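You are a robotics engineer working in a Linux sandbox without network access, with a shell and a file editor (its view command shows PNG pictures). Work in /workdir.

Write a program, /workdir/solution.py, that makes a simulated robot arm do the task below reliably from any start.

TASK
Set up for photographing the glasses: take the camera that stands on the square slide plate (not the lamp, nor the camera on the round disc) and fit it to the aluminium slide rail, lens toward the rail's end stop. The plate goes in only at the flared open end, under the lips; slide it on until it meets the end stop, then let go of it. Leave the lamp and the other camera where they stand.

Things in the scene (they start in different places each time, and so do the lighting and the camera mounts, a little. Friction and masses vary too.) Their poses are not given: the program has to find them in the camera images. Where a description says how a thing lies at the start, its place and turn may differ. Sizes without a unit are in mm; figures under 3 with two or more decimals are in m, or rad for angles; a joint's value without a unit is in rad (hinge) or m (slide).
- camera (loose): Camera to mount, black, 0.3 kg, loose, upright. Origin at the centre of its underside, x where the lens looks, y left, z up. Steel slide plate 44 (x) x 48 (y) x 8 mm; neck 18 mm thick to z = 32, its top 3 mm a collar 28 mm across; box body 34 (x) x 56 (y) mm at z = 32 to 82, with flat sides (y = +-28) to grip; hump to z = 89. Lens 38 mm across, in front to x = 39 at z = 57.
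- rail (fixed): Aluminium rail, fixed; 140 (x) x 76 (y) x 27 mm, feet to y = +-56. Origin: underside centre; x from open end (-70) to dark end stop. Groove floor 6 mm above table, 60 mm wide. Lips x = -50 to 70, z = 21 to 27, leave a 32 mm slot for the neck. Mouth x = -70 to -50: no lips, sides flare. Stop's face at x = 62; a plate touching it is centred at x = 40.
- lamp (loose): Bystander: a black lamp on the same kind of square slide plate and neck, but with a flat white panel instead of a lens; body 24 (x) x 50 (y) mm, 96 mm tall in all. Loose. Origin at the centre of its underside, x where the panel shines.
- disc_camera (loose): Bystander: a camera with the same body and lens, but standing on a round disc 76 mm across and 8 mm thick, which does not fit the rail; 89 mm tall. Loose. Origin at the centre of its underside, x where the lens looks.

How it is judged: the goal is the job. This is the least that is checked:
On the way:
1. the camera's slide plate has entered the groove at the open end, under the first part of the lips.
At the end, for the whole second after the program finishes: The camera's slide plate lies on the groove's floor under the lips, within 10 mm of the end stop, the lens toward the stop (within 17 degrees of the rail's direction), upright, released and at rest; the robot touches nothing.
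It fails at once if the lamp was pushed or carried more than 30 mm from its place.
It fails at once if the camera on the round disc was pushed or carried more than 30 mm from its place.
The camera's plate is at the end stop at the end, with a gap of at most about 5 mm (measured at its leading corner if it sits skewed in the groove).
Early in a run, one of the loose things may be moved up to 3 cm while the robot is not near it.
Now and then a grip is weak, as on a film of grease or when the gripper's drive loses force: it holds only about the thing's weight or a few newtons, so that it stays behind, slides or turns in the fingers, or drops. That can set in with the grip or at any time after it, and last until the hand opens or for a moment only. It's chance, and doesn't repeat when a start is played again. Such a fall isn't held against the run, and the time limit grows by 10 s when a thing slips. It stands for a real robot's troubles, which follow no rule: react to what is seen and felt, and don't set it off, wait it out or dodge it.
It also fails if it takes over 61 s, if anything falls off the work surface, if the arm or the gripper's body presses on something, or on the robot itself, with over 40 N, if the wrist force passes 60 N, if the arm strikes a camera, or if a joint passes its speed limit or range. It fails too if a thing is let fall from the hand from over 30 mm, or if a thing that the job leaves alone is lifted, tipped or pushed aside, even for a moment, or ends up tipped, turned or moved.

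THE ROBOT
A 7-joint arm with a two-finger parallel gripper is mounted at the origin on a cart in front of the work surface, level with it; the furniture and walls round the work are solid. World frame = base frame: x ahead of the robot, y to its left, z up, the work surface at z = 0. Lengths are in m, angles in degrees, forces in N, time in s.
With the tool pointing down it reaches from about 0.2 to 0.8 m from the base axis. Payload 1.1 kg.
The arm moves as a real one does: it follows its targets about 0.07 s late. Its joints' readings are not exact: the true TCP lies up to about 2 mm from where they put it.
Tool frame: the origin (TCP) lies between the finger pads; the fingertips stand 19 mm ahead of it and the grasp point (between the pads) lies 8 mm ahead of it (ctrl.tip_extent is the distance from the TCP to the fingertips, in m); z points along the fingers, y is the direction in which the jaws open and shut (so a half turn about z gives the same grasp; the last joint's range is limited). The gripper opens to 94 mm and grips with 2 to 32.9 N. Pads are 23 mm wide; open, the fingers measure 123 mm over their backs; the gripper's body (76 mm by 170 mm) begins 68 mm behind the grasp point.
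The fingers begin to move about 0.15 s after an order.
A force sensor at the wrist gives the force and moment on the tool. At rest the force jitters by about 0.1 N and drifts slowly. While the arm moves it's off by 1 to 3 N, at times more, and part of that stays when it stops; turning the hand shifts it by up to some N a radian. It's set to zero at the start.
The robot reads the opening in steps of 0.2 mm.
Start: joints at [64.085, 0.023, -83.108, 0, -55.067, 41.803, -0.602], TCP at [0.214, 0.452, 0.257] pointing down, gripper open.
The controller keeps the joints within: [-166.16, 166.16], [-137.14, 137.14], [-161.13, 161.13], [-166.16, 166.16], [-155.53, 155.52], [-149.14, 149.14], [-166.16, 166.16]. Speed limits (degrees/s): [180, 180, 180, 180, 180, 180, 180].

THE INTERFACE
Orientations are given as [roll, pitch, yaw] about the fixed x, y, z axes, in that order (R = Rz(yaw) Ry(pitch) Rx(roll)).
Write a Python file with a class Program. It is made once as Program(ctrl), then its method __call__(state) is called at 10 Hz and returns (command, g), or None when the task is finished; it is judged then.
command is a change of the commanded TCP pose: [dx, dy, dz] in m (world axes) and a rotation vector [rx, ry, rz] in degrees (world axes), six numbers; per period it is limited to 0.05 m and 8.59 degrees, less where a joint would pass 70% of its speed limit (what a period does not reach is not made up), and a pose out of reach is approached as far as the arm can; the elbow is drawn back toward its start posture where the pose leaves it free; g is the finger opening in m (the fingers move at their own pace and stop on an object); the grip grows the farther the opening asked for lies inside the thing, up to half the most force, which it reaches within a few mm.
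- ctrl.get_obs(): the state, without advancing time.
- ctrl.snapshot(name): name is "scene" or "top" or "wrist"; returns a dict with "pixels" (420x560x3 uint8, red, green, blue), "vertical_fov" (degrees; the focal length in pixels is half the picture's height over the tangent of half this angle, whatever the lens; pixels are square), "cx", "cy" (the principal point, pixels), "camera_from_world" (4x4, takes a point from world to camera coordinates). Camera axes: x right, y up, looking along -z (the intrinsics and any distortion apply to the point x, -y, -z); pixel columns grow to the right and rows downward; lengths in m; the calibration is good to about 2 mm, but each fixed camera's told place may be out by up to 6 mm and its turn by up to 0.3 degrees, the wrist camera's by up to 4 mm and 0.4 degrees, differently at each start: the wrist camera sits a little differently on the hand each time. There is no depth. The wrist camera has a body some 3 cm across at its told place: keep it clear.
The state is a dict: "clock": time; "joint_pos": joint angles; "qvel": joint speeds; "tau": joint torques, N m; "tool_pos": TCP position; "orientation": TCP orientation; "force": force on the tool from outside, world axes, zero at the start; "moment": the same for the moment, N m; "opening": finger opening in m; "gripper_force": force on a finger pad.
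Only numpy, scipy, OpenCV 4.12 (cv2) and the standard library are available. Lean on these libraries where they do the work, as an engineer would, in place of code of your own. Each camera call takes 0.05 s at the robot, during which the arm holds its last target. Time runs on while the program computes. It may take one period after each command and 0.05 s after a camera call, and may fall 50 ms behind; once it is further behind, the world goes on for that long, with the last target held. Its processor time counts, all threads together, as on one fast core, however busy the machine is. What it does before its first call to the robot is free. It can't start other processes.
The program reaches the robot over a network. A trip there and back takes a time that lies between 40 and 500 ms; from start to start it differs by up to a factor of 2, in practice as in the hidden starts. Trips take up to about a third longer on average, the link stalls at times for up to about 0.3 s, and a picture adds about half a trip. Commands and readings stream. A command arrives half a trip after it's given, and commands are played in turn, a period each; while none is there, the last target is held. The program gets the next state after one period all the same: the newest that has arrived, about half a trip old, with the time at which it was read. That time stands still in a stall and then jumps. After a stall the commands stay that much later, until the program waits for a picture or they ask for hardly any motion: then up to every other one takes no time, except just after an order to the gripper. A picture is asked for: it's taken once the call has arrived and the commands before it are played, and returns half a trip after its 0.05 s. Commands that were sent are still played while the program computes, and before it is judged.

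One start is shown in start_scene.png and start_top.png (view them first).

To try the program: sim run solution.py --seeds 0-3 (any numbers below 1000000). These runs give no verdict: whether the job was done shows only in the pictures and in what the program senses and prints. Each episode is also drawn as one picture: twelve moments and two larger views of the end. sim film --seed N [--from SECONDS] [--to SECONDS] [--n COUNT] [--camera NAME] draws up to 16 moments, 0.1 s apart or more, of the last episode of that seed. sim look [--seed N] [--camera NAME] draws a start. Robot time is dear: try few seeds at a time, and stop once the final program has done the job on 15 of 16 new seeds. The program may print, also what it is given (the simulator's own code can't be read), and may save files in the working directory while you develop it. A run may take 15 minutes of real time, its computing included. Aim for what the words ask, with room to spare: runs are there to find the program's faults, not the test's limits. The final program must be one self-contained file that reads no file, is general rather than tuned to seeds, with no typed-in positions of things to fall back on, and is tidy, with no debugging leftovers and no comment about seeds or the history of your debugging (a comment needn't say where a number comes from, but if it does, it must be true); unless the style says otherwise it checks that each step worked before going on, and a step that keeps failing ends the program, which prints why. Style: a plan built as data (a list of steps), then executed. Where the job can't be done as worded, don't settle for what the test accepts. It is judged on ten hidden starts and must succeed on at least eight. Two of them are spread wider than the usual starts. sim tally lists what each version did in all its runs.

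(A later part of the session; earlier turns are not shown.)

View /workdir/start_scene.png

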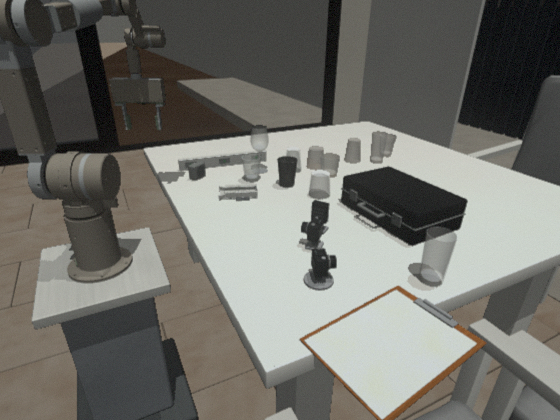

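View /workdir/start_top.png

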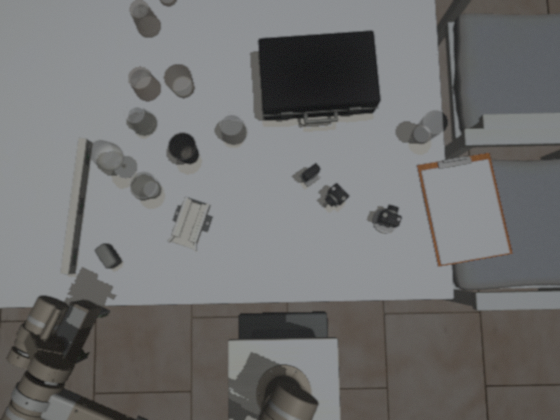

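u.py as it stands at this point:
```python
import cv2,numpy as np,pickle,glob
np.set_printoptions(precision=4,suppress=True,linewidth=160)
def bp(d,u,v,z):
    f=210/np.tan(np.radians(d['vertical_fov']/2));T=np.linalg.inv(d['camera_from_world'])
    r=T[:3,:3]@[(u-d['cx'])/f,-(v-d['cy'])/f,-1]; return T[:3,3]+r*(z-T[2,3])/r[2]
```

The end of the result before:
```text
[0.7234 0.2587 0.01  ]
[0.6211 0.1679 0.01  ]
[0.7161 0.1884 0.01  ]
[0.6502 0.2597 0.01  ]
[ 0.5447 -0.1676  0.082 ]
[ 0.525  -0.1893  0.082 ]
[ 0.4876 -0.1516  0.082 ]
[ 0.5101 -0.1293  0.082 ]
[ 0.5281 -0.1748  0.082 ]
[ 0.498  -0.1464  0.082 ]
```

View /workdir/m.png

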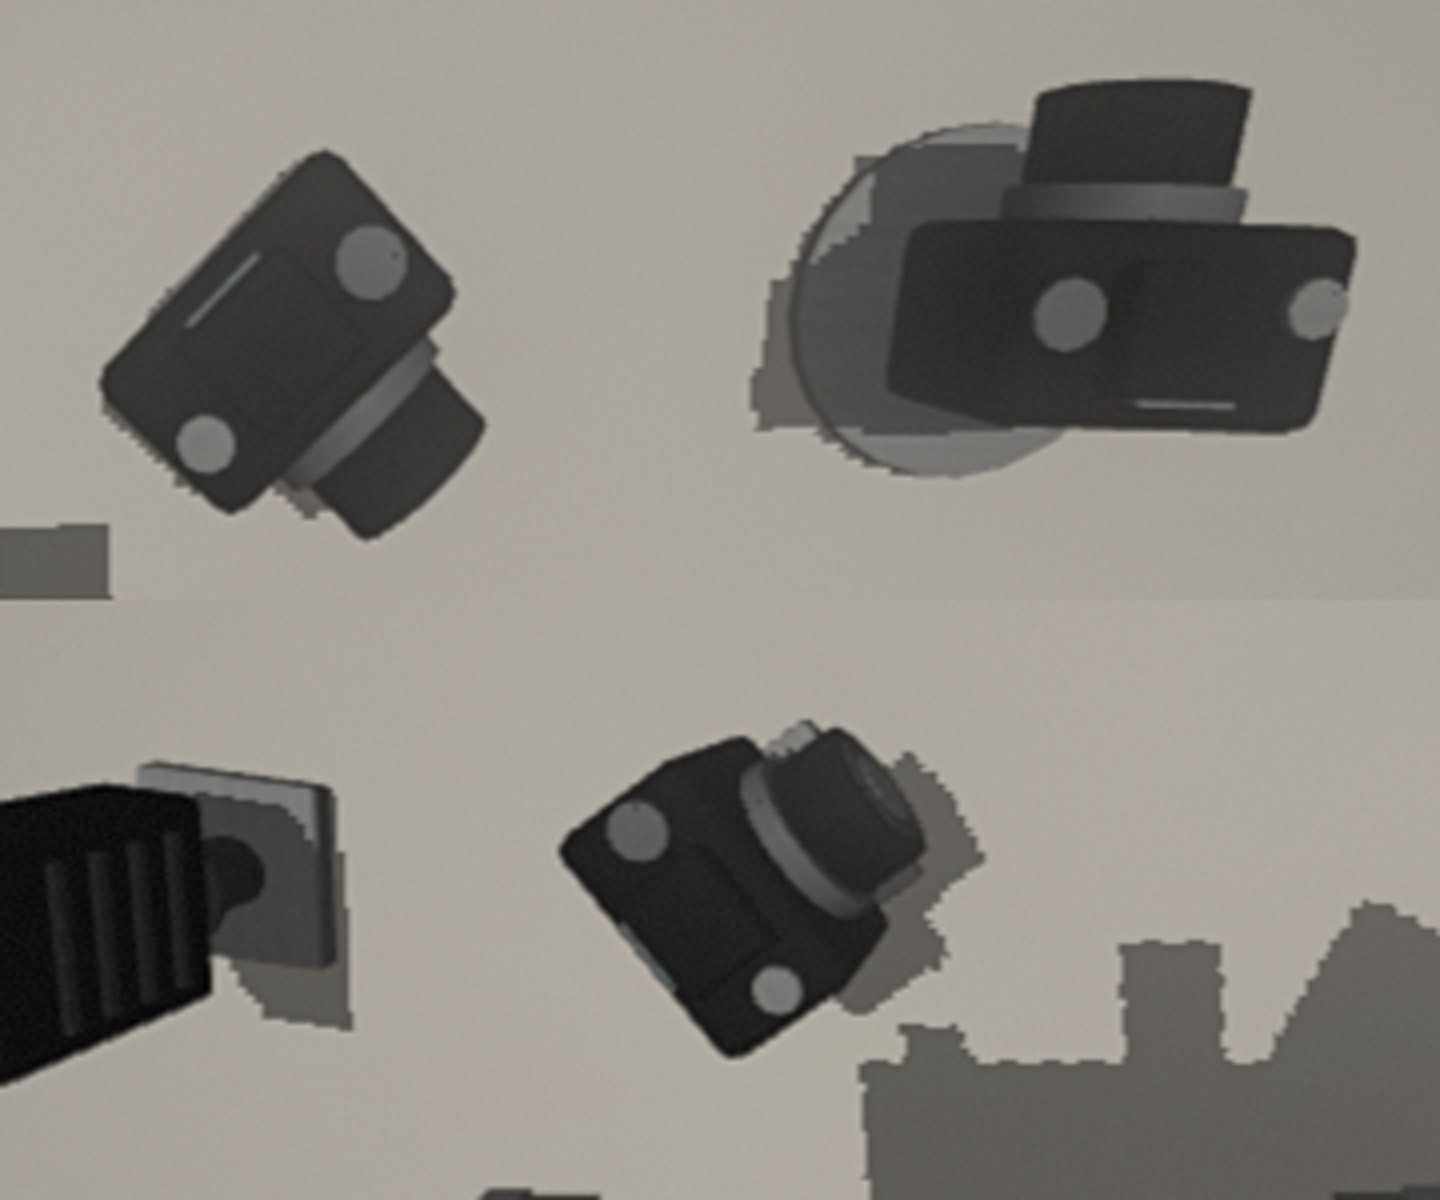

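```bash
cd /workdir; cat > explore2.py <<'E'
import numpy as np, pickle, time
from scipy.spatial.transform import Rotation as Rot
np.set_printoptions(precision=4,suppress=True,linewidth=160)
class Program:
    def __init__(s,ctrl):
        s.c=ctrl; s.log=[]; s.g=s.run(); s.states=[]; s.o=0.094
    def __call__(s,st):
        s.st=st; r=next(s.g,None); s.states.append((st,s.p.copy(),s.o)); return r
    def snap(s,n):
        d=s.c.snapshot(n); o=s.c.get_obs(); s.log.append((n,d,o))
        print(n,o['clock'],o['tool_pos'],o['orientation'],o['joint_pos'],o['force'],o['moment'],o['opening'],o['gripper_force'])
    def wait(s,n):
        for k in range(n): yield np.zeros(6),s.o
    def go(s,p,yaw,v=0.35,w=3):
        R=Rot.from_euler('xyz',[180,0,yaw],degrees=True); p=np.array(p)
        rv=(R*s.R.inv()).as_rotvec(degrees=True); d=p-s.p
        n=int(max(np.linalg.norm(d)/v*15,np.linalg.norm(rv)/80*15,3))+1
        u=np.linspace(0,1,n+1); u=np.diff(3*u*u-2*u**3)
        for k in u:
            s.p=s.p+d*k
            yield np.r_[d*k,rv*k],s.o
        s.R=R
        yield from s.wait(w)
    def run(s):
        s.p=np.array(s.st['tool_pos']); s.R=Rot.from_euler('xyz',s.st['orientation'],degrees=True)
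        def view(x,y,z,a):
            c,n=np.cos(np.radians(a)),np.sin(np.radians(a))
            yield from s.go([x-.07*c+.019*n,y-.07*n-.019*c,z],a+180); s.snap('wrist')
        yield from view(.672,.213,.2,41)
        yield from view(.672,.213,.12,41)
        yield from view(.64,.19,.15,41)
        yield from view(.672,.213,.17,-49)
        yield from view(.517,-.16,.2,-49)
        yield from view(.517,-.16,.16,-136.5)
        yield from s.go([.5169,-.1595,.13],43.5); s.snap('wrist')
        s.o=.08
        yield from s.go([.5169,-.1595,.066],43.5,.15); s.snap('wrist')
        s.o=.04
        yield from s.wait(12); s.snap('wrist')
        yield from s.go([.5169,-.1595,.078],43.5,.1); s.snap('wrist')
        yield from s.go([.5169,-.1595,.064],43.5,.015); s.snap('wrist')
        yield from s.go([.5169,-.1595,.078],43.5,.1); s.snap('wrist')
        yield from s.go([.45,0,.078],-100,.15); s.snap('wrist'); s.snap('scene')
        yield from s.go([.45,0,.066],-100,.03)
        s.o=.08
        yield from s.wait(10); s.snap('wrist')
        pickle.dump((s.log,s.states),open(f'/workdir/data/e2.pkl','wb'))
E
sim run explore2.py --seeds 1; python3 -c "
from u import *
log,st=pickle.load(open('data/e2.pkl','rb'))
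im=[l[1]['pixels'][...,::-1] for l in log]
cv2.imwrite('m.png',np.vstack([np.hstack(im[4:7]),np.hstack(im[7:10]),np.hstack(im[12:15])]))
z=[cv2.resize(i[:260,130:440],None,fx=2.8,fy=2.8,interpolation=cv2.INTER_CUBIC) for i in im[:4]]
cv2.imwrite('m2.png',np.vstack([np.hstack(z[:2]),np.hstack(z[2:])]))
for s,p,o in st:
  if s['clock']>log[7][2]['clock']-1: print(round(s['clock'],2),p,s['tool_pos'],s['force'].round(1),s['moment'].round(3),o,s['opening'],round(s['gripper_force'],1))
"
```

View /workdir/m.png

View /workdir/m2.png

```text
seed 1: stopped at 23.13 s: the force at the wrist passed 60 N (23.13 s)
  peaks (forces smoothed over 0.04 s; joint_speed as a share of its limit): {'wrist_N': 60.03, 'joint_speed': 0.71}
  printed:
    wrist 2.875 [0.6319 0.1524 0.2015] [-179.9374    0.1297 -139.0404] [ 13.0939  25.0878 -62.7163   0.0053 -44.5102  47.5418 -27.8655] [-0.5262  0.4602 -0.2631] [ 0.0042 -0.0002  0.0043] 0.09405 0.0
    wrist 3.9333 [0.6327 0.1526 0.1202] [-179.96      0.0864 -139.02  ] [ 13.0935  27.7132 -68.9547   0.0051 -42.0371  41.1999 -27.887 ] [-0.3421  0.417  -0.431 ] [-0.0043  0.0068 -0.0087] 0.09405 0.0
    wrist 5.0167 [0.5999 0.1305 0.1519] [-179.961     0.2217 -138.98  ] [ 11.737   20.4411 -74.0327   0.0747 -45.0728  40.2411 -29.2889] [-0.2723 -0.1076  0.3309] [-0.0018  0.006  -0.0117] 0.09405 0.0
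    wrist 7.4 [0.6116 0.2534 0.1705] [-179.9647    0.0341  130.9673] [ 22.0774  27.9918 -62.7094  -0.0437 -43.1238  46.1974  71.1107] [-1.3337  0.2693  0.1154] [0.0237 0.0058 0.0181] 0.09405 0.0
    wrist 9.8917 [ 0.4571 -0.1193  0.2008] [-179.9719    0.125   131.0215] [-15.192   -3.5938 -93.2194  -0.0929 -54.8805  35.4056  33.786 ] [-1.1044  0.6845  0.2585] [0.0124 0.009  0.0131] 0.09405 0.0
    wrist 12.2667 [ 0.5544 -0.098   0.1608] [-179.9852    0.1264   43.4732] [-10.5018  12.2829 -82.1972  -0.0938 -48.1522  37.454  126.0323] [-0.5439  1.6982 -0.1352] [ 0.0227 -0.0138  0.0236] 0.09405 0.0
    wrist 13.3417 [ 0.5177 -0.1587  0.131 ] [179.9846   0.0952  43.556 ] [-17.5356  10.0754 -88.193   -0.0917 -48.0398  33.7244 118.9216] [-0.322   1.7056  0.0512] [ 0.0232 -0.0154  0.03  ] 0.09405 0.0
    wrist 14.725 [ 0.5167 -0.159   0.0661] [-179.9318    0.1392   43.5083] [-17.6019  13.7004 -92.2925  -0.0925 -44.9991  29.135  118.9152] [-0.9448  1.6337 -0.0167] [ 0.0256 -0.004   0.0442] 0.079992 0.0
    wrist 16.3 [ 0.517  -0.1591  0.0661] [-179.9713    0.1196   43.5096] [-17.6025  13.6983 -92.2898  -0.0945 -44.9827  29.1121 118.9139] [-0.8326  1.4997  0.7856] [-0.0622 -0.0585  0.0271] 0.056033999999999994 16.436267495155334
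    wrist 17.3667 [ 0.5168 -0.159   0.0784] [-179.9592    0.1257   43.5075] [-17.6013  12.8888 -91.6432  -0.0933 -45.6069  29.9575 118.9146] [-0.597   1.5533 -2.5369] [ 0.0347 -0.0316  0.0247] 0.056033999999999994 16.435027420520782
    wrist 19.4417 [ 0.5177 -0.1593  0.0661] [179.9318   0.0647  43.5116] [-17.6013  13.7219 -92.2733  -0.0932 -44.9204  29.056  118.9128] [-2.4844  2.1193  9.3457] [0.3714 0.5986 0.0452] 0.055836 16.42759680747986
    wrist 20.55 [ 0.5169 -0.1591  0.0782] [-179.9726    0.1188   43.5077] [-17.6016  12.9089 -91.6487  -0.0938 -45.585   29.9388 118.9143] [-0.4515  1.4752 -2.6315] [ 0.0335 -0.0112  0.0121] 0.056033999999999994 16.434873640537262
seed 1 drawn, picture: /workdir/pics/film_2_1.png
1 run
Traceback (most recent call last):
  File "<string>", line 3, in <module>
    log,st=pickle.load(open('data/e2.pkl','rb'))
                       ~~~~^^^^^^^^^^^^^^^^^^^^
FileNotFoundError: [Errno 2] No such file or directory: 'data/e2.pkl'
```

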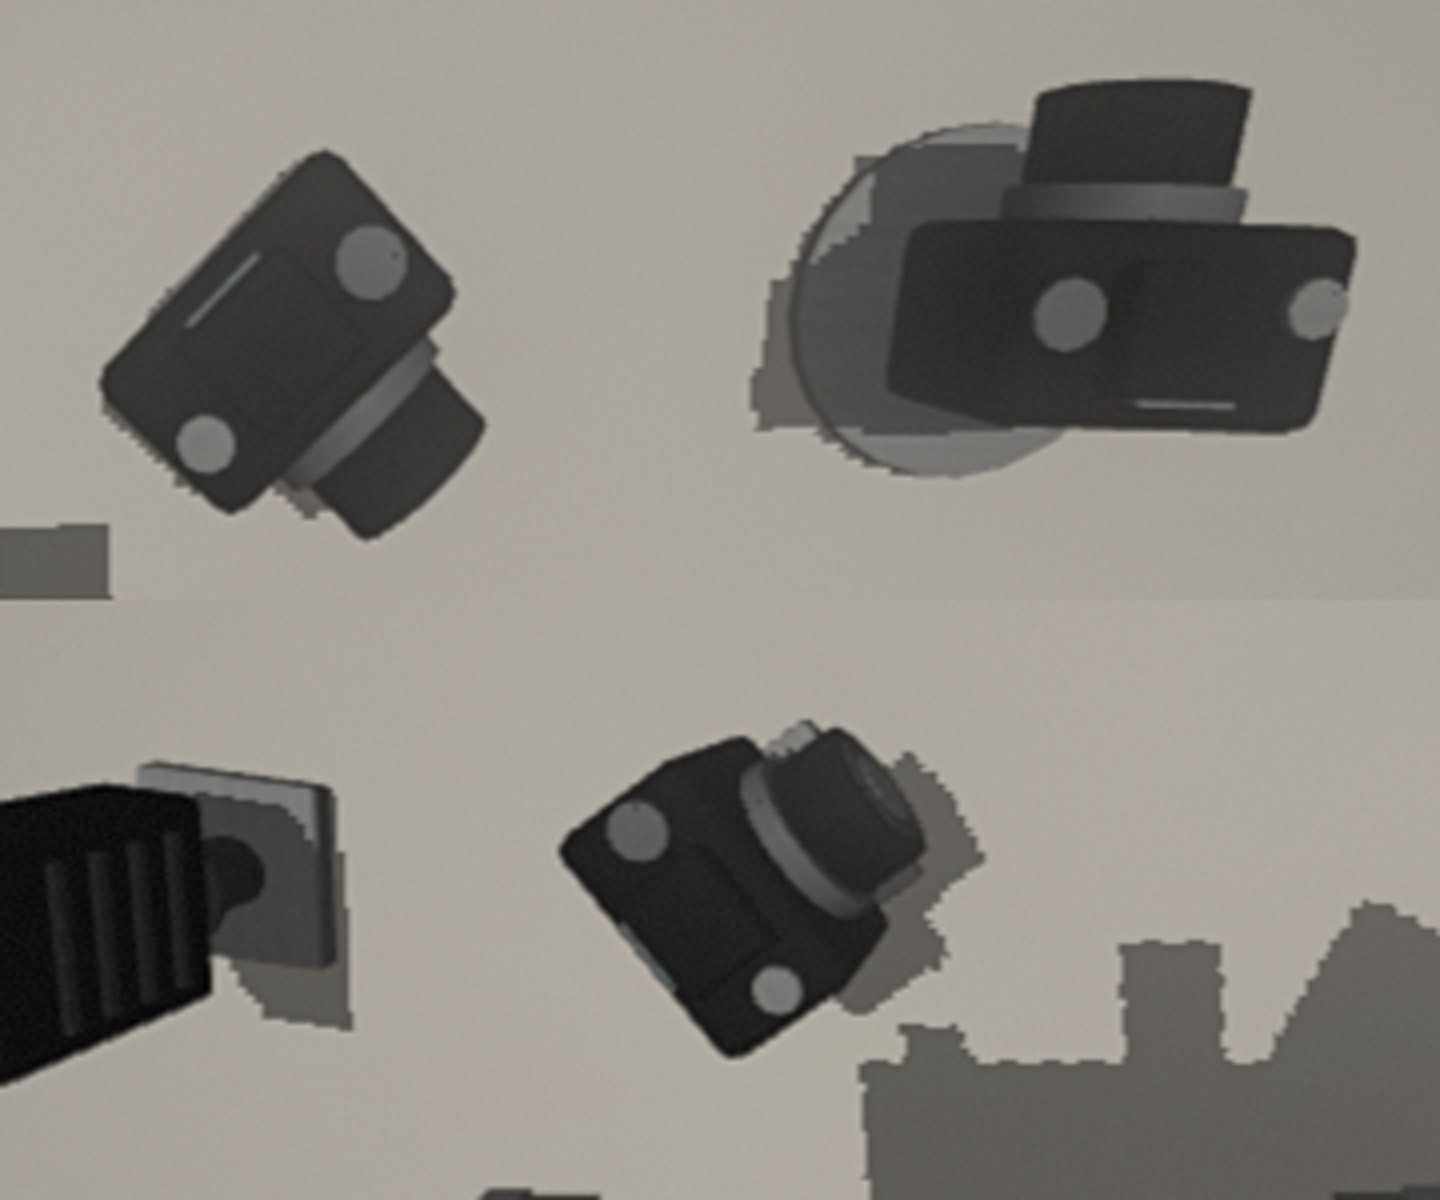

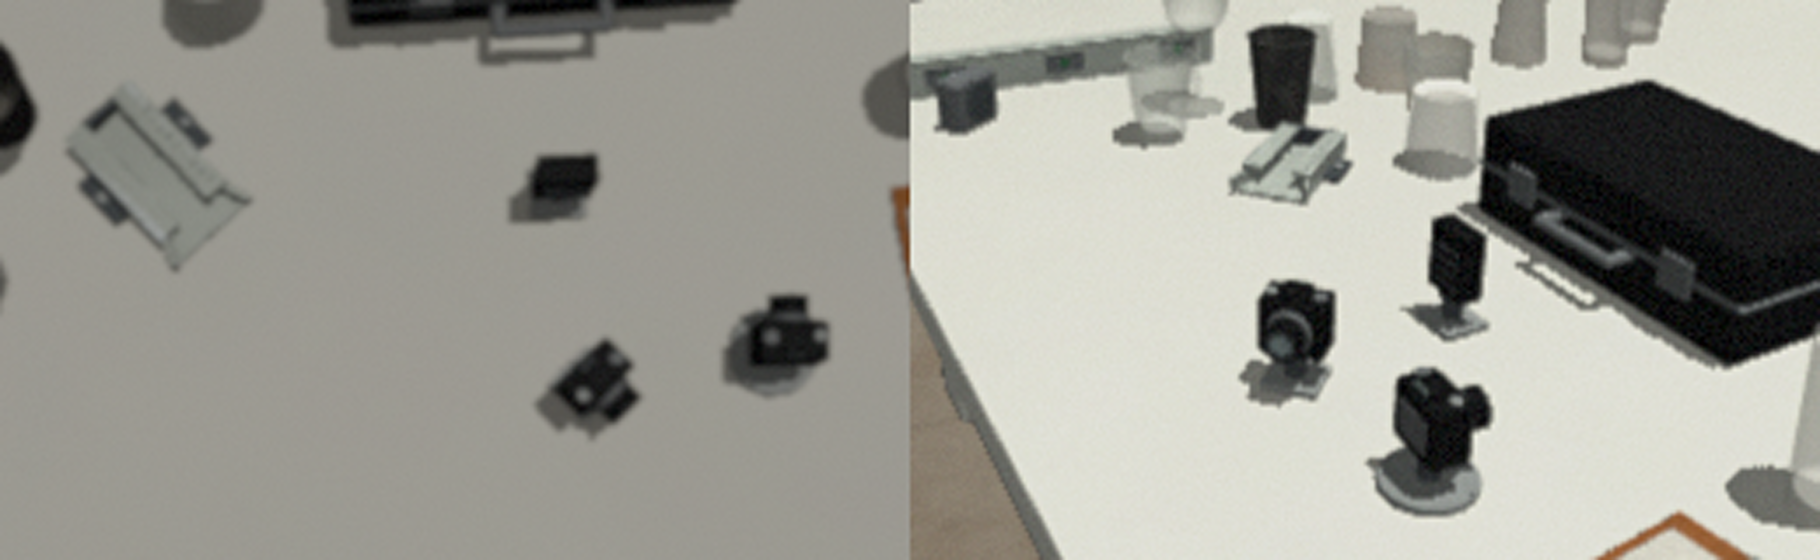

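View /workdir/pics/film_2_1.png

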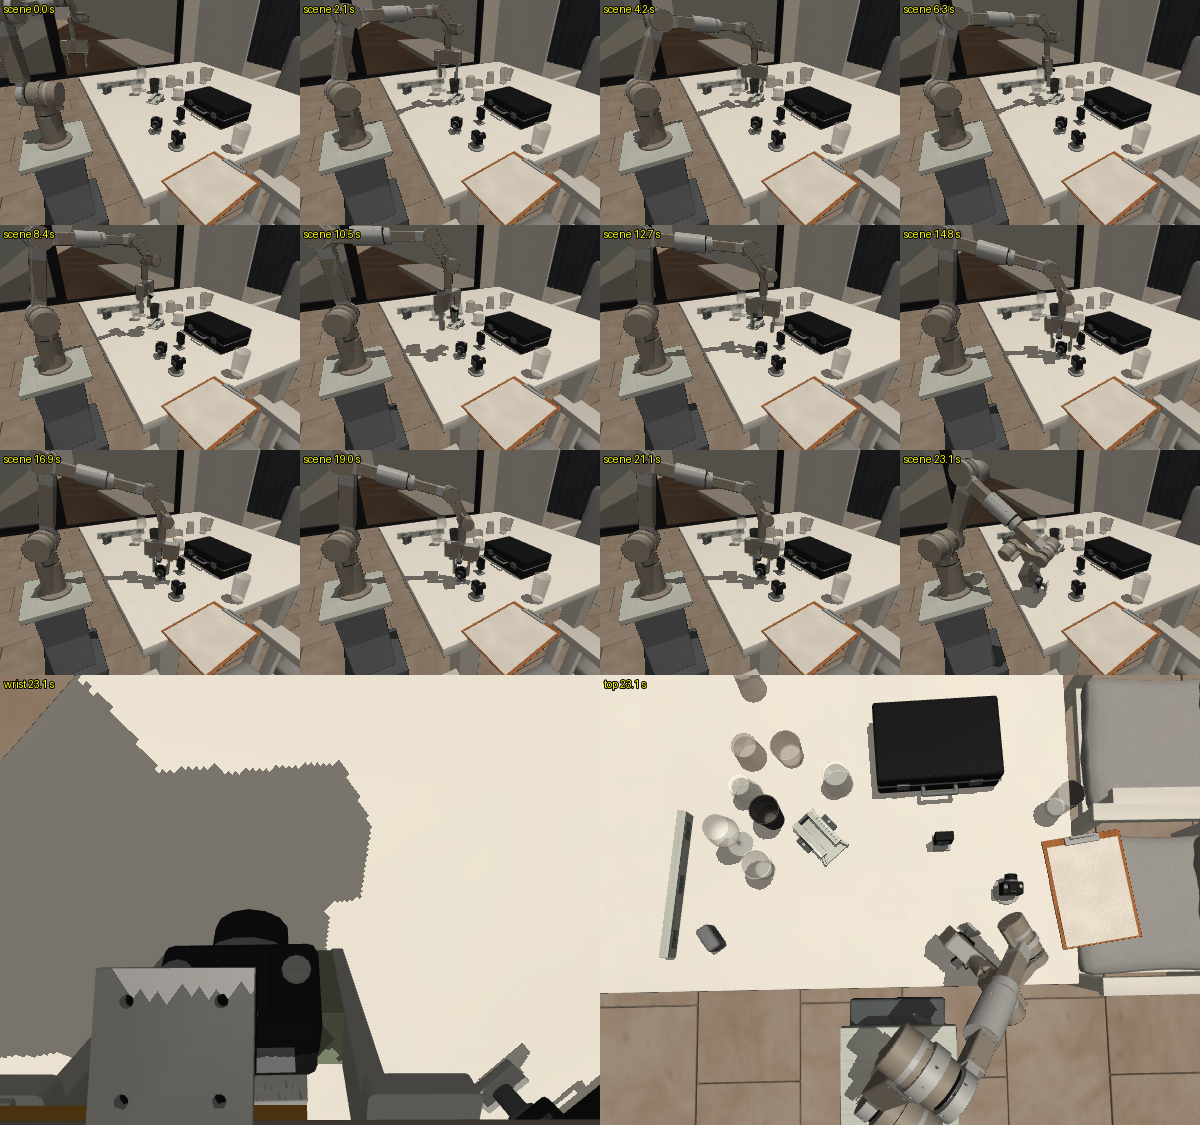

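```bash
cd /workdir; python3 - <<'E'
s=open('explore2.py').read()
s=s.replace("yield from s.go([.45,0,.078],-100,.15); s.snap('wrist'); s.snap('scene')\n        yield from s.go([.45,0,.066],-100,.03)","yield from s.go([.5,0,.078],140,.15); s.snap('wrist'); s.snap('scene')\n        yield from s.go([.5,0,.066],140,.03)")
open('explore2.py','w').write(s)
E
sim run explore2.py --seeds 1|cut -c1-150|head -3; python3 -c "
from u import *
log,st=pickle.load(open('data/e2.pkl','rb'))
im=[l[1]['pixels'][...,::-1] for l in log]
cv2.imwrite('m.png',np.vstack([np.hstack(im[4:7]),np.hstack(im[7:10]),np.hstack(im[12:15])]))
z=[cv2.resize(i[:260,130:440],None,fx=2.8,fy=2.8,interpolation=cv2.INTER_CUBIC) for i in im[:4]]
cv2.imwrite('m2.png',np.vstack([np.hstack(z[:2]),np.hstack(z[2:])]))
for s,p,o in st:
  if s['clock']>log[7][2]['clock']-1: print(round(s['clock'],2),p,s['tool_pos'],s['force'].round(1),s['moment'].round(3),o,round(s['opening'],4),round(s['gripper_force'],1))
"
```

View /workdir/m.png

View /workdir/m2.png

```text
seed 1: ran (27.26 s)
  peaks (forces smoothed over 0.04 s; joint_speed as a share of its limit): {'wrist_N': 9.7, 'joint_speed': 0.49}
  printed:
13.73 [ 0.5169 -0.1595  0.0787] [ 0.518  -0.1594  0.128 ] [-0.5  1.9  0.2] [ 0.027 -0.002  0.025] 0.08 0.0917 0.0
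13.84 [ 0.5169 -0.1595  0.0695] [ 0.5186 -0.1596  0.1201] [-0.2  1.7 -0.4] [0.025 0.003 0.035] 0.08 0.0814 0.0
13.93 [ 0.5169 -0.1595  0.066 ] [ 0.5183 -0.1595  0.1075] [-0.7  1.8  0.2] [0.028 0.009 0.028] 0.08 0.0802 0.0
14.03 [ 0.5169 -0.1595  0.066 ] [ 0.517  -0.1591  0.0922] [-0.8  1.2 -0.1] [0.035 0.007 0.033] 0.08 0.08 0.0
14.13 [ 0.5169 -0.1595  0.066 ] [ 0.5169 -0.1591  0.0794] [-0.3  1.5 -0.2] [ 0.022 -0.008  0.026] 0.08 0.08 0.0
14.24 [ 0.5169 -0.1595  0.066 ] [ 0.5164 -0.1589  0.0693] [-0.6  1.6  0.5] [ 0.027 -0.018  0.033] 0.08 0.08 0.0
14.34 [ 0.5169 -0.1595  0.066 ] [ 0.5165 -0.1589  0.0661] [-1.   1.6 -0.1] [ 0.009 -0.001  0.024] 0.04 0.08 0.0
14.82 [ 0.5169 -0.1595  0.066 ] [ 0.5167 -0.159   0.0661] [-1.   1.5 -0.1] [0.018 0.002 0.033] 0.04 0.08 0.0
14.93 [ 0.5169 -0.1595  0.066 ] [ 0.5167 -0.159   0.0661] [-0.9  1.5  0. ] [ 0.029 -0.009  0.022] 0.04 0.08 0.0
15.03 [ 0.5169 -0.1595  0.066 ] [ 0.5167 -0.159   0.0661] [-0.9  1.5 -0. ] [ 0.018 -0.012  0.034] 0.04 0.08 0.0
15.12 [ 0.5169 -0.1595  0.066 ] [ 0.5167 -0.159   0.0661] [-0.9  1.6  0.1] [ 0.019 -0.004  0.033] 0.04 0.0786 0.0
15.23 [ 0.5169 -0.1595  0.066 ] [ 0.5167 -0.159   0.0661] [-1.   1.7  0.1] [ 0.016 -0.011  0.032] 0.04 0.0612 0.0
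15.32 [ 0.5169 -0.1595  0.066 ] [ 0.517  -0.1591  0.0661] [-0.7  1.6  0.8] [-0.042 -0.065  0.038] 0.04 0.056 16.4
15.43 [ 0.5169 -0.1595  0.066 ] [ 0.517  -0.1591  0.0661] [-0.7  1.4  0.9] [-0.056 -0.05   0.04 ] 0.04 0.056 16.4
15.53 [ 0.5169 -0.1595  0.066 ] [ 0.517  -0.1591  0.0661] [-0.8  1.5  0.8] [-0.058 -0.055  0.021] 0.04 0.056 16.4
15.62 [ 0.5169 -0.1595  0.066 ] [ 0.517  -0.1591  0.0661] [-0.7  1.4  0.7] [-0.057 -0.055  0.028] 0.04 0.056 16.4
15.72 [ 0.5169 -0.1595  0.066 ] [ 0.517  -0.1591  0.0661] [-0.7  1.4  0.9] [-0.056 -0.046  0.028] 0.04 0.056 16.4
15.83 [ 0.5169 -0.1595  0.066 ] [ 0.517  -0.1591  0.0661] [-0.8  1.5  0.9] [-0.058 -0.047  0.031] 0.04 0.056 16.4
15.93 [ 0.5169 -0.1595  0.0679] [ 0.517  -0.1591  0.0661] [-0.9  1.5  0.7] [-0.054 -0.048  0.028] 0.04 0.056 16.4
16.4 [ 0.5169 -0.1595  0.072 ] [ 0.517  -0.1591  0.0661] [-0.7  1.4  0.8] [-0.054 -0.052  0.035] 0.04 0.056 16.4
16.52 [ 0.5169 -0.1595  0.0761] [ 0.517  -0.1591  0.0661] [-0.9  1.4  0.8] [-0.055 -0.058  0.032] 0.04 0.056 16.4
16.61 [ 0.5169 -0.1595  0.078 ] [ 0.517  -0.1591  0.0661] [-0.9  1.5  0.8] [-0.059 -0.062  0.024] 0.04 0.056 16.4
16.72 [ 0.5169 -0.1595  0.078 ] [ 0.5163 -0.1589  0.0663] [-0.9  1.8 -3.1] [ 0.038 -0.029  0.034] 0.04 0.056 16.4
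16.82 [ 0.5169 -0.1595  0.078 ] [ 0.5147 -0.1584  0.0693] [-1.2  2.1 -3.4] [0.039 0.019 0.031] 0.04 0.056 16.4
16.91 [ 0.5169 -0.1595  0.078 ] [ 0.5159 -0.1588  0.0745] [-0.1  1.3 -2.5] [ 0.031 -0.017  0.033] 0.04 0.056 16.4
17.01 [ 0.5169 -0.1595  0.0778] [ 0.517  -0.1591  0.0779] [-0.6  1.4 -2. ] [ 0.021 -0.022  0.025] 0.04 0.056 16.4
17.48 [ 0.5169 -0.1595  0.0772] [ 0.5168 -0.159   0.0784] [-0.7  1.7 -2.4] [ 0.027 -0.015  0.027] 0.04 0.056 16.4
17.57 [ 0.5169 -0.1595  0.0763] [ 0.5168 -0.159   0.0784] [-0.9  1.8 -2.7] [0.046 0.002 0.027] 0.04 0.056 16.4
17.68 [ 0.5169 -0.1595  0.0752] [ 0.5173 -0.1592  0.0789] [-0.9  1.7 -2.4] [ 0.023 -0.011  0.032] 0.04 0.056 16.4
17.77 [ 0.5169 -0.1595  0.0739] [ 0.5173 -0.1592  0.0789] [-0.7  1.8 -2.5] [ 0.024 -0.017  0.029] 0.04 0.056 16.4
17.88 [ 0.5169 -0.1595  0.0725] [ 0.5173 -0.1592  0.0789] [-0.7  1.7 -2.5] [ 0.028 -0.014  0.037] 0.04 0.056 16.4
17.98 [ 0.5169 -0.1595  0.071 ] [ 0.5173 -0.1592  0.0789] [-0.7  1.8 -2.5] [ 0.023 -0.024  0.034] 0.04 0.056 16.4
18.07 [ 0.5169 -0.1595  0.0695] [ 0.5177 -0.1593  0.0789] [-0.4  2.1 -2.1] [ 0.03  -0.011  0.036] 0.04 0.056 16.4
18.18 [ 0.5169 -0.1595  0.0681] [ 0.5183 -0.1595  0.0789] [-0.7  1.6 -2.3] [ 0.038 -0.     0.038] 0.04 0.056 16.4
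18.28 [ 0.5169 -0.1595  0.0668] [ 0.52   -0.1601  0.0789] [-0.2  1.7 -1.6] [ 0.023 -0.042  0.026] 0.04 0.056 16.4
18.38 [ 0.5169 -0.1595  0.0657] [ 0.5194 -0.1599  0.0759] [-0.5  1.5 -2.1] [ 0.036 -0.014  0.029] 0.04 0.056 16.4
18.48 [ 0.5169 -0.1595  0.0648] [ 0.518  -0.1594  0.0725] [-1.   1.5 -2.1] [ 0.035 -0.     0.033] 0.04 0.056 16.4
18.57 [ 0.5169 -0.1595  0.0642] [ 0.5175 -0.1593  0.0698] [-1.   1.5 -2.6] [ 0.039 -0.013  0.031] 0.04 0.056 16.4
18.68 [ 0.5169 -0.1595  0.064 ] [ 0.5173 -0.1592  0.0678] [-0.3  1.2 -2.3] [ 0.036 -0.012  0.026] 0.04 0.056 16.4
18.77 [ 0.5169 -0.1595  0.064 ] [ 0.5172 -0.1592  0.0666] [-0.7  1.7 -2.5] [ 0.035 -0.006  0.021] 0.04 0.056 16.4
18.88 [ 0.5169 -0.1595  0.064 ] [ 0.5172 -0.1592  0.0661] [-1.2  1.7  3. ] [0.169 0.252 0.025] 0.04 0.056 16.4
18.98 [ 0.5169 -0.1595  0.064 ] [ 0.5173 -0.1592  0.0661] [-1.3  1.7  2.9] [0.164 0.251 0.028] 0.04 0.056 16.4
19.08 [ 0.5169 -0.1595  0.0662] [ 0.5174 -0.1592  0.0661] [-1.6  1.8  3.4] [0.231 0.356 0.038] 0.04 0.056 16.4
19.56 [ 0.5169 -0.1595  0.071 ] [ 0.5177 -0.1593  0.0661] [-2.5  2.   9.5] [0.369 0.614 0.042] 0.04 0.0558 16.4
19.66 [ 0.5169 -0.1595  0.0758] [ 0.5177 -0.1593  0.0661] [-2.6  1.9  9.5] [0.368 0.606 0.045] 0.04 0.0558 16.4
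19.77 [ 0.5169 -0.1595  0.078 ] [ 0.5177 -0.1593  0.0661] [-2.6  2.   9.3] [0.371 0.61  0.044] 0.04 0.0558 16.4
19.86 [ 0.5169 -0.1595  0.078 ] [ 0.5177 -0.1593  0.0661] [-1.5  1.6  8.5] [0.254 0.4   0.036] 0.04 0.0558 16.4
19.97 [ 0.5169 -0.1595  0.078 ] [ 0.5169 -0.1591  0.0661] [ 0.1  1.4 -0.6] [-0.054 -0.124  0.043] 0.04 0.056 16.4
20.06 [ 0.5169 -0.1595  0.078 ] [ 0.5135 -0.158   0.0671] [-2.3  2.  -2.9] [0.052 0.047 0.028] 0.04 0.056 16.4
20.16 [ 0.5168 -0.1582  0.078 ] [ 0.514  -0.1582  0.0713] [-1.1  2.2 -1.8] [ 0.039 -0.013  0.034] 0.04 0.056 16.4
20.65 [ 0.5164 -0.1546  0.078 ] [ 0.517  -0.1591  0.0785] [-0.5  1.4 -2.6] [ 0.032 -0.021  0.032] 0.04 0.056 16.4
20.75 [ 0.5158 -0.1488  0.078 ] [ 0.5171 -0.1591  0.0786] [-0.5  1.3 -2.5] [ 0.033 -0.015  0.034] 0.04 0.056 16.4
20.85 [ 0.515  -0.1413  0.078 ] [ 0.5171 -0.1591  0.0788] [-0.7  1.1 -2.6] [ 0.03  -0.009  0.015] 0.04 0.056 16.4
20.94 [ 0.514  -0.1322  0.078 ] [ 0.5171 -0.1592  0.0796] [-0.8  1.4 -3. ] [ 0.029 -0.012  0.041] 0.04 0.056 16.4
21.05 [ 0.5129 -0.1218  0.078 ] [ 0.5176 -0.1583  0.0819] [-0.8  0.9 -2.6] [-0.018  0.01   0.021] 0.04 0.056 16.4
21.14 [ 0.5117 -0.1105  0.078 ] [ 0.5182 -0.1539  0.0835] [-0.6  1.4 -3.6] [-0.005 -0.024  0.022] 0.04 0.056 16.4
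21.25 [ 0.5104 -0.0985  0.078 ] [ 0.5172 -0.1456  0.0835] [-1.5  0.7 -3.7] [0.01  0.01  0.039] 0.04 0.056 16.4
21.34 [ 0.5091 -0.086   0.078 ] [ 0.5164 -0.1371  0.0834] [-0.5  1.4 -2.5] [ 0.018 -0.011  0.015] 0.04 0.056 16.4
21.44 [ 0.5078 -0.0735  0.078 ] [ 0.5154 -0.1266  0.0834] [-0.6  0.2 -2.4] [0.018 0.008 0.019] 0.04 0.056 16.4
21.55 [ 0.5065 -0.061   0.078 ] [ 0.5142 -0.1142  0.0835] [-2.   1.9 -2.2] [0.028 0.008 0.025] 0.04 0.056 16.4
21.64 [ 0.5052 -0.049   0.078 ] [ 0.5132 -0.103   0.0835] [-0.2  1.2 -2.3] [ 0.041 -0.003  0.02 ] 0.04 0.056 16.4
21.74 [ 0.504  -0.0377  0.078 ] [ 0.512  -0.0905  0.0835] [-1.2 -0.1 -1.4] [0.038 0.004 0.019] 0.04 0.056 16.4
21.85 [ 0.5029 -0.0273  0.078 ] [ 0.5107 -0.0767  0.0835] [-0.6 -0.1 -1.1] [0.029 0.02  0.022] 0.04 0.056 16.4
21.94 [ 0.5019 -0.0182  0.078 ] [ 0.5097 -0.0653  0.0835] [-0.6  1.1 -3.2] [0.033 0.027 0.019] 0.04 0.056 16.4
22.05 [ 0.5011 -0.0107  0.078 ] [ 0.5084 -0.0523  0.0835] [-0.4 -0.  -2.1] [0.041 0.018 0.014] 0.04 0.056 16.4
22.15 [ 0.5005 -0.0049  0.078 ] [ 0.5074 -0.041   0.0835] [-0.5  1.4 -3.5] [0.04  0.02  0.006] 0.04 0.056 16.4
22.24 [ 0.5001 -0.0013  0.078 ] [ 0.5065 -0.0316  0.0835] [ 0.   1.5 -2.5] [0.045 0.03  0.012] 0.04 0.056 16.4
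22.35 [0.5   0.    0.078] [ 0.5056 -0.0219  0.0835] [-1.9 -0.  -1.8] [0.043 0.025 0.02 ] 0.04 0.056 16.4
22.45 [0.5   0.    0.078] [ 0.5049 -0.0145  0.0835] [-0.7  0.4 -2.3] [0.041 0.03  0.014] 0.04 0.056 16.4
22.52 [0.5   0.    0.078] [ 0.5045 -0.0102  0.0835] [-1.3  0.4 -1.9] [0.06  0.032 0.029] 0.04 0.056 16.4
22.63 [0.5   0.    0.078] [ 0.5041 -0.006   0.0834] [-1.5  0.1 -1.8] [0.038 0.002 0.024] 0.04 0.056 16.4
22.73 [0.5    0.     0.0773] [ 0.503  -0.0034  0.0822] [-0.9  0.  -2.4] [0.032 0.024 0.011] 0.04 0.056 16.4
23.57 [0.5    0.     0.0756] [0.5001 0.0002 0.079 ] [-1.   0.8 -2.1] [0.02  0.032 0.008] 0.04 0.056 16.4
23.68 [0.5    0.     0.0733] [0.5001 0.0002 0.079 ] [-1.2  0.8 -2.1] [0.033 0.021 0.013] 0.04 0.056 16.4
23.77 [0.5    0.     0.0707] [0.5001 0.0003 0.0789] [-1.   0.8 -2. ] [0.029 0.026 0.009] 0.04 0.056 16.4
23.88 [0.5    0.     0.0684] [0.5    0.0003 0.0785] [-0.9  0.9 -2.1] [0.032 0.026 0.01 ] 0.04 0.056 16.4
23.98 [0.5    0.     0.0667] [0.4996 0.0003 0.0777] [-0.6  1.1 -2.2] [0.03  0.013 0.011] 0.04 0.056 16.4
24.07 [ 0.5   -0.     0.066] [0.5002 0.0003 0.0765] [-1.2  0.6 -2.3] [0.019 0.009 0.006] 0.04 0.056 16.4
24.18 [ 0.5   -0.     0.066] [0.5006 0.0002 0.0734] [-1.3  0.6 -1.5] [0.024 0.022 0.008] 0.04 0.056 16.4
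24.28 [ 0.5   -0.     0.066] [0.5002 0.0003 0.07  ] [-0.8  0.3 -2.3] [0.018 0.03  0.003] 0.04 0.056 16.4
24.38 [ 0.5   -0.     0.066] [0.5    0.0003 0.0677] [-1.4  0.6 -2.8] [0.031 0.028 0.008] 0.04 0.056 16.4
24.48 [ 0.5   -0.     0.066] [0.5    0.0003 0.0669] [-1.1  0.7 -2.7] [0.013 0.018 0.011] 0.08 0.056 16.4
24.58 [ 0.5   -0.     0.066] [0.5001 0.0003 0.0669] [-1.2  0.8 -2.6] [0.016 0.025 0.016] 0.08 0.056 16.4
24.68 [ 0.5   -0.     0.066] [0.5002 0.0003 0.0669] [-1.2  0.8 -2.4] [0.031 0.011 0.011] 0.08 0.056 16.4
24.77 [ 0.5   -0.     0.066] [0.5002 0.0002 0.0669] [-1.   0.7 -2.5] [0.014 0.021 0.014] 0.08 0.056 16.4
24.88 [ 0.5   -0.     0.066] [0.5004 0.0002 0.067 ] [-1.3  0.6  0.2] [0.021 0.013 0.002] 0.08 0.0574 0.0
24.98 [ 0.5   -0.     0.066] [0.5005 0.0003 0.067 ] [-1.2  0.7 -0.3] [0.025 0.007 0.008] 0.08 0.0741 0.0
25.07 [ 0.5   -0.     0.066] [0.5005 0.0003 0.067 ] [-0.9  0.7  0.2] [0.012 0.001 0.004] 0.08 0.0792 0.0
25.18 [ 0.5   -0.     0.066] [0.5005 0.0003 0.067 ] [-0.9  0.8  0.1] [0.022 0.018 0.005] 0.08 0.08 0.0
25.27 [ 0.5   -0.     0.066] [0.5005 0.0003 0.067 ] [-1.   0.7  0.2] [0.01  0.012 0.009] 0.08 0.08 0.0
25.38 [ 0.5   -0.     0.066] [0.5005 0.0003 0.067 ] [-1.   0.8  0.1] [0.019 0.009 0.004] 0.08 0.08 0.0
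```

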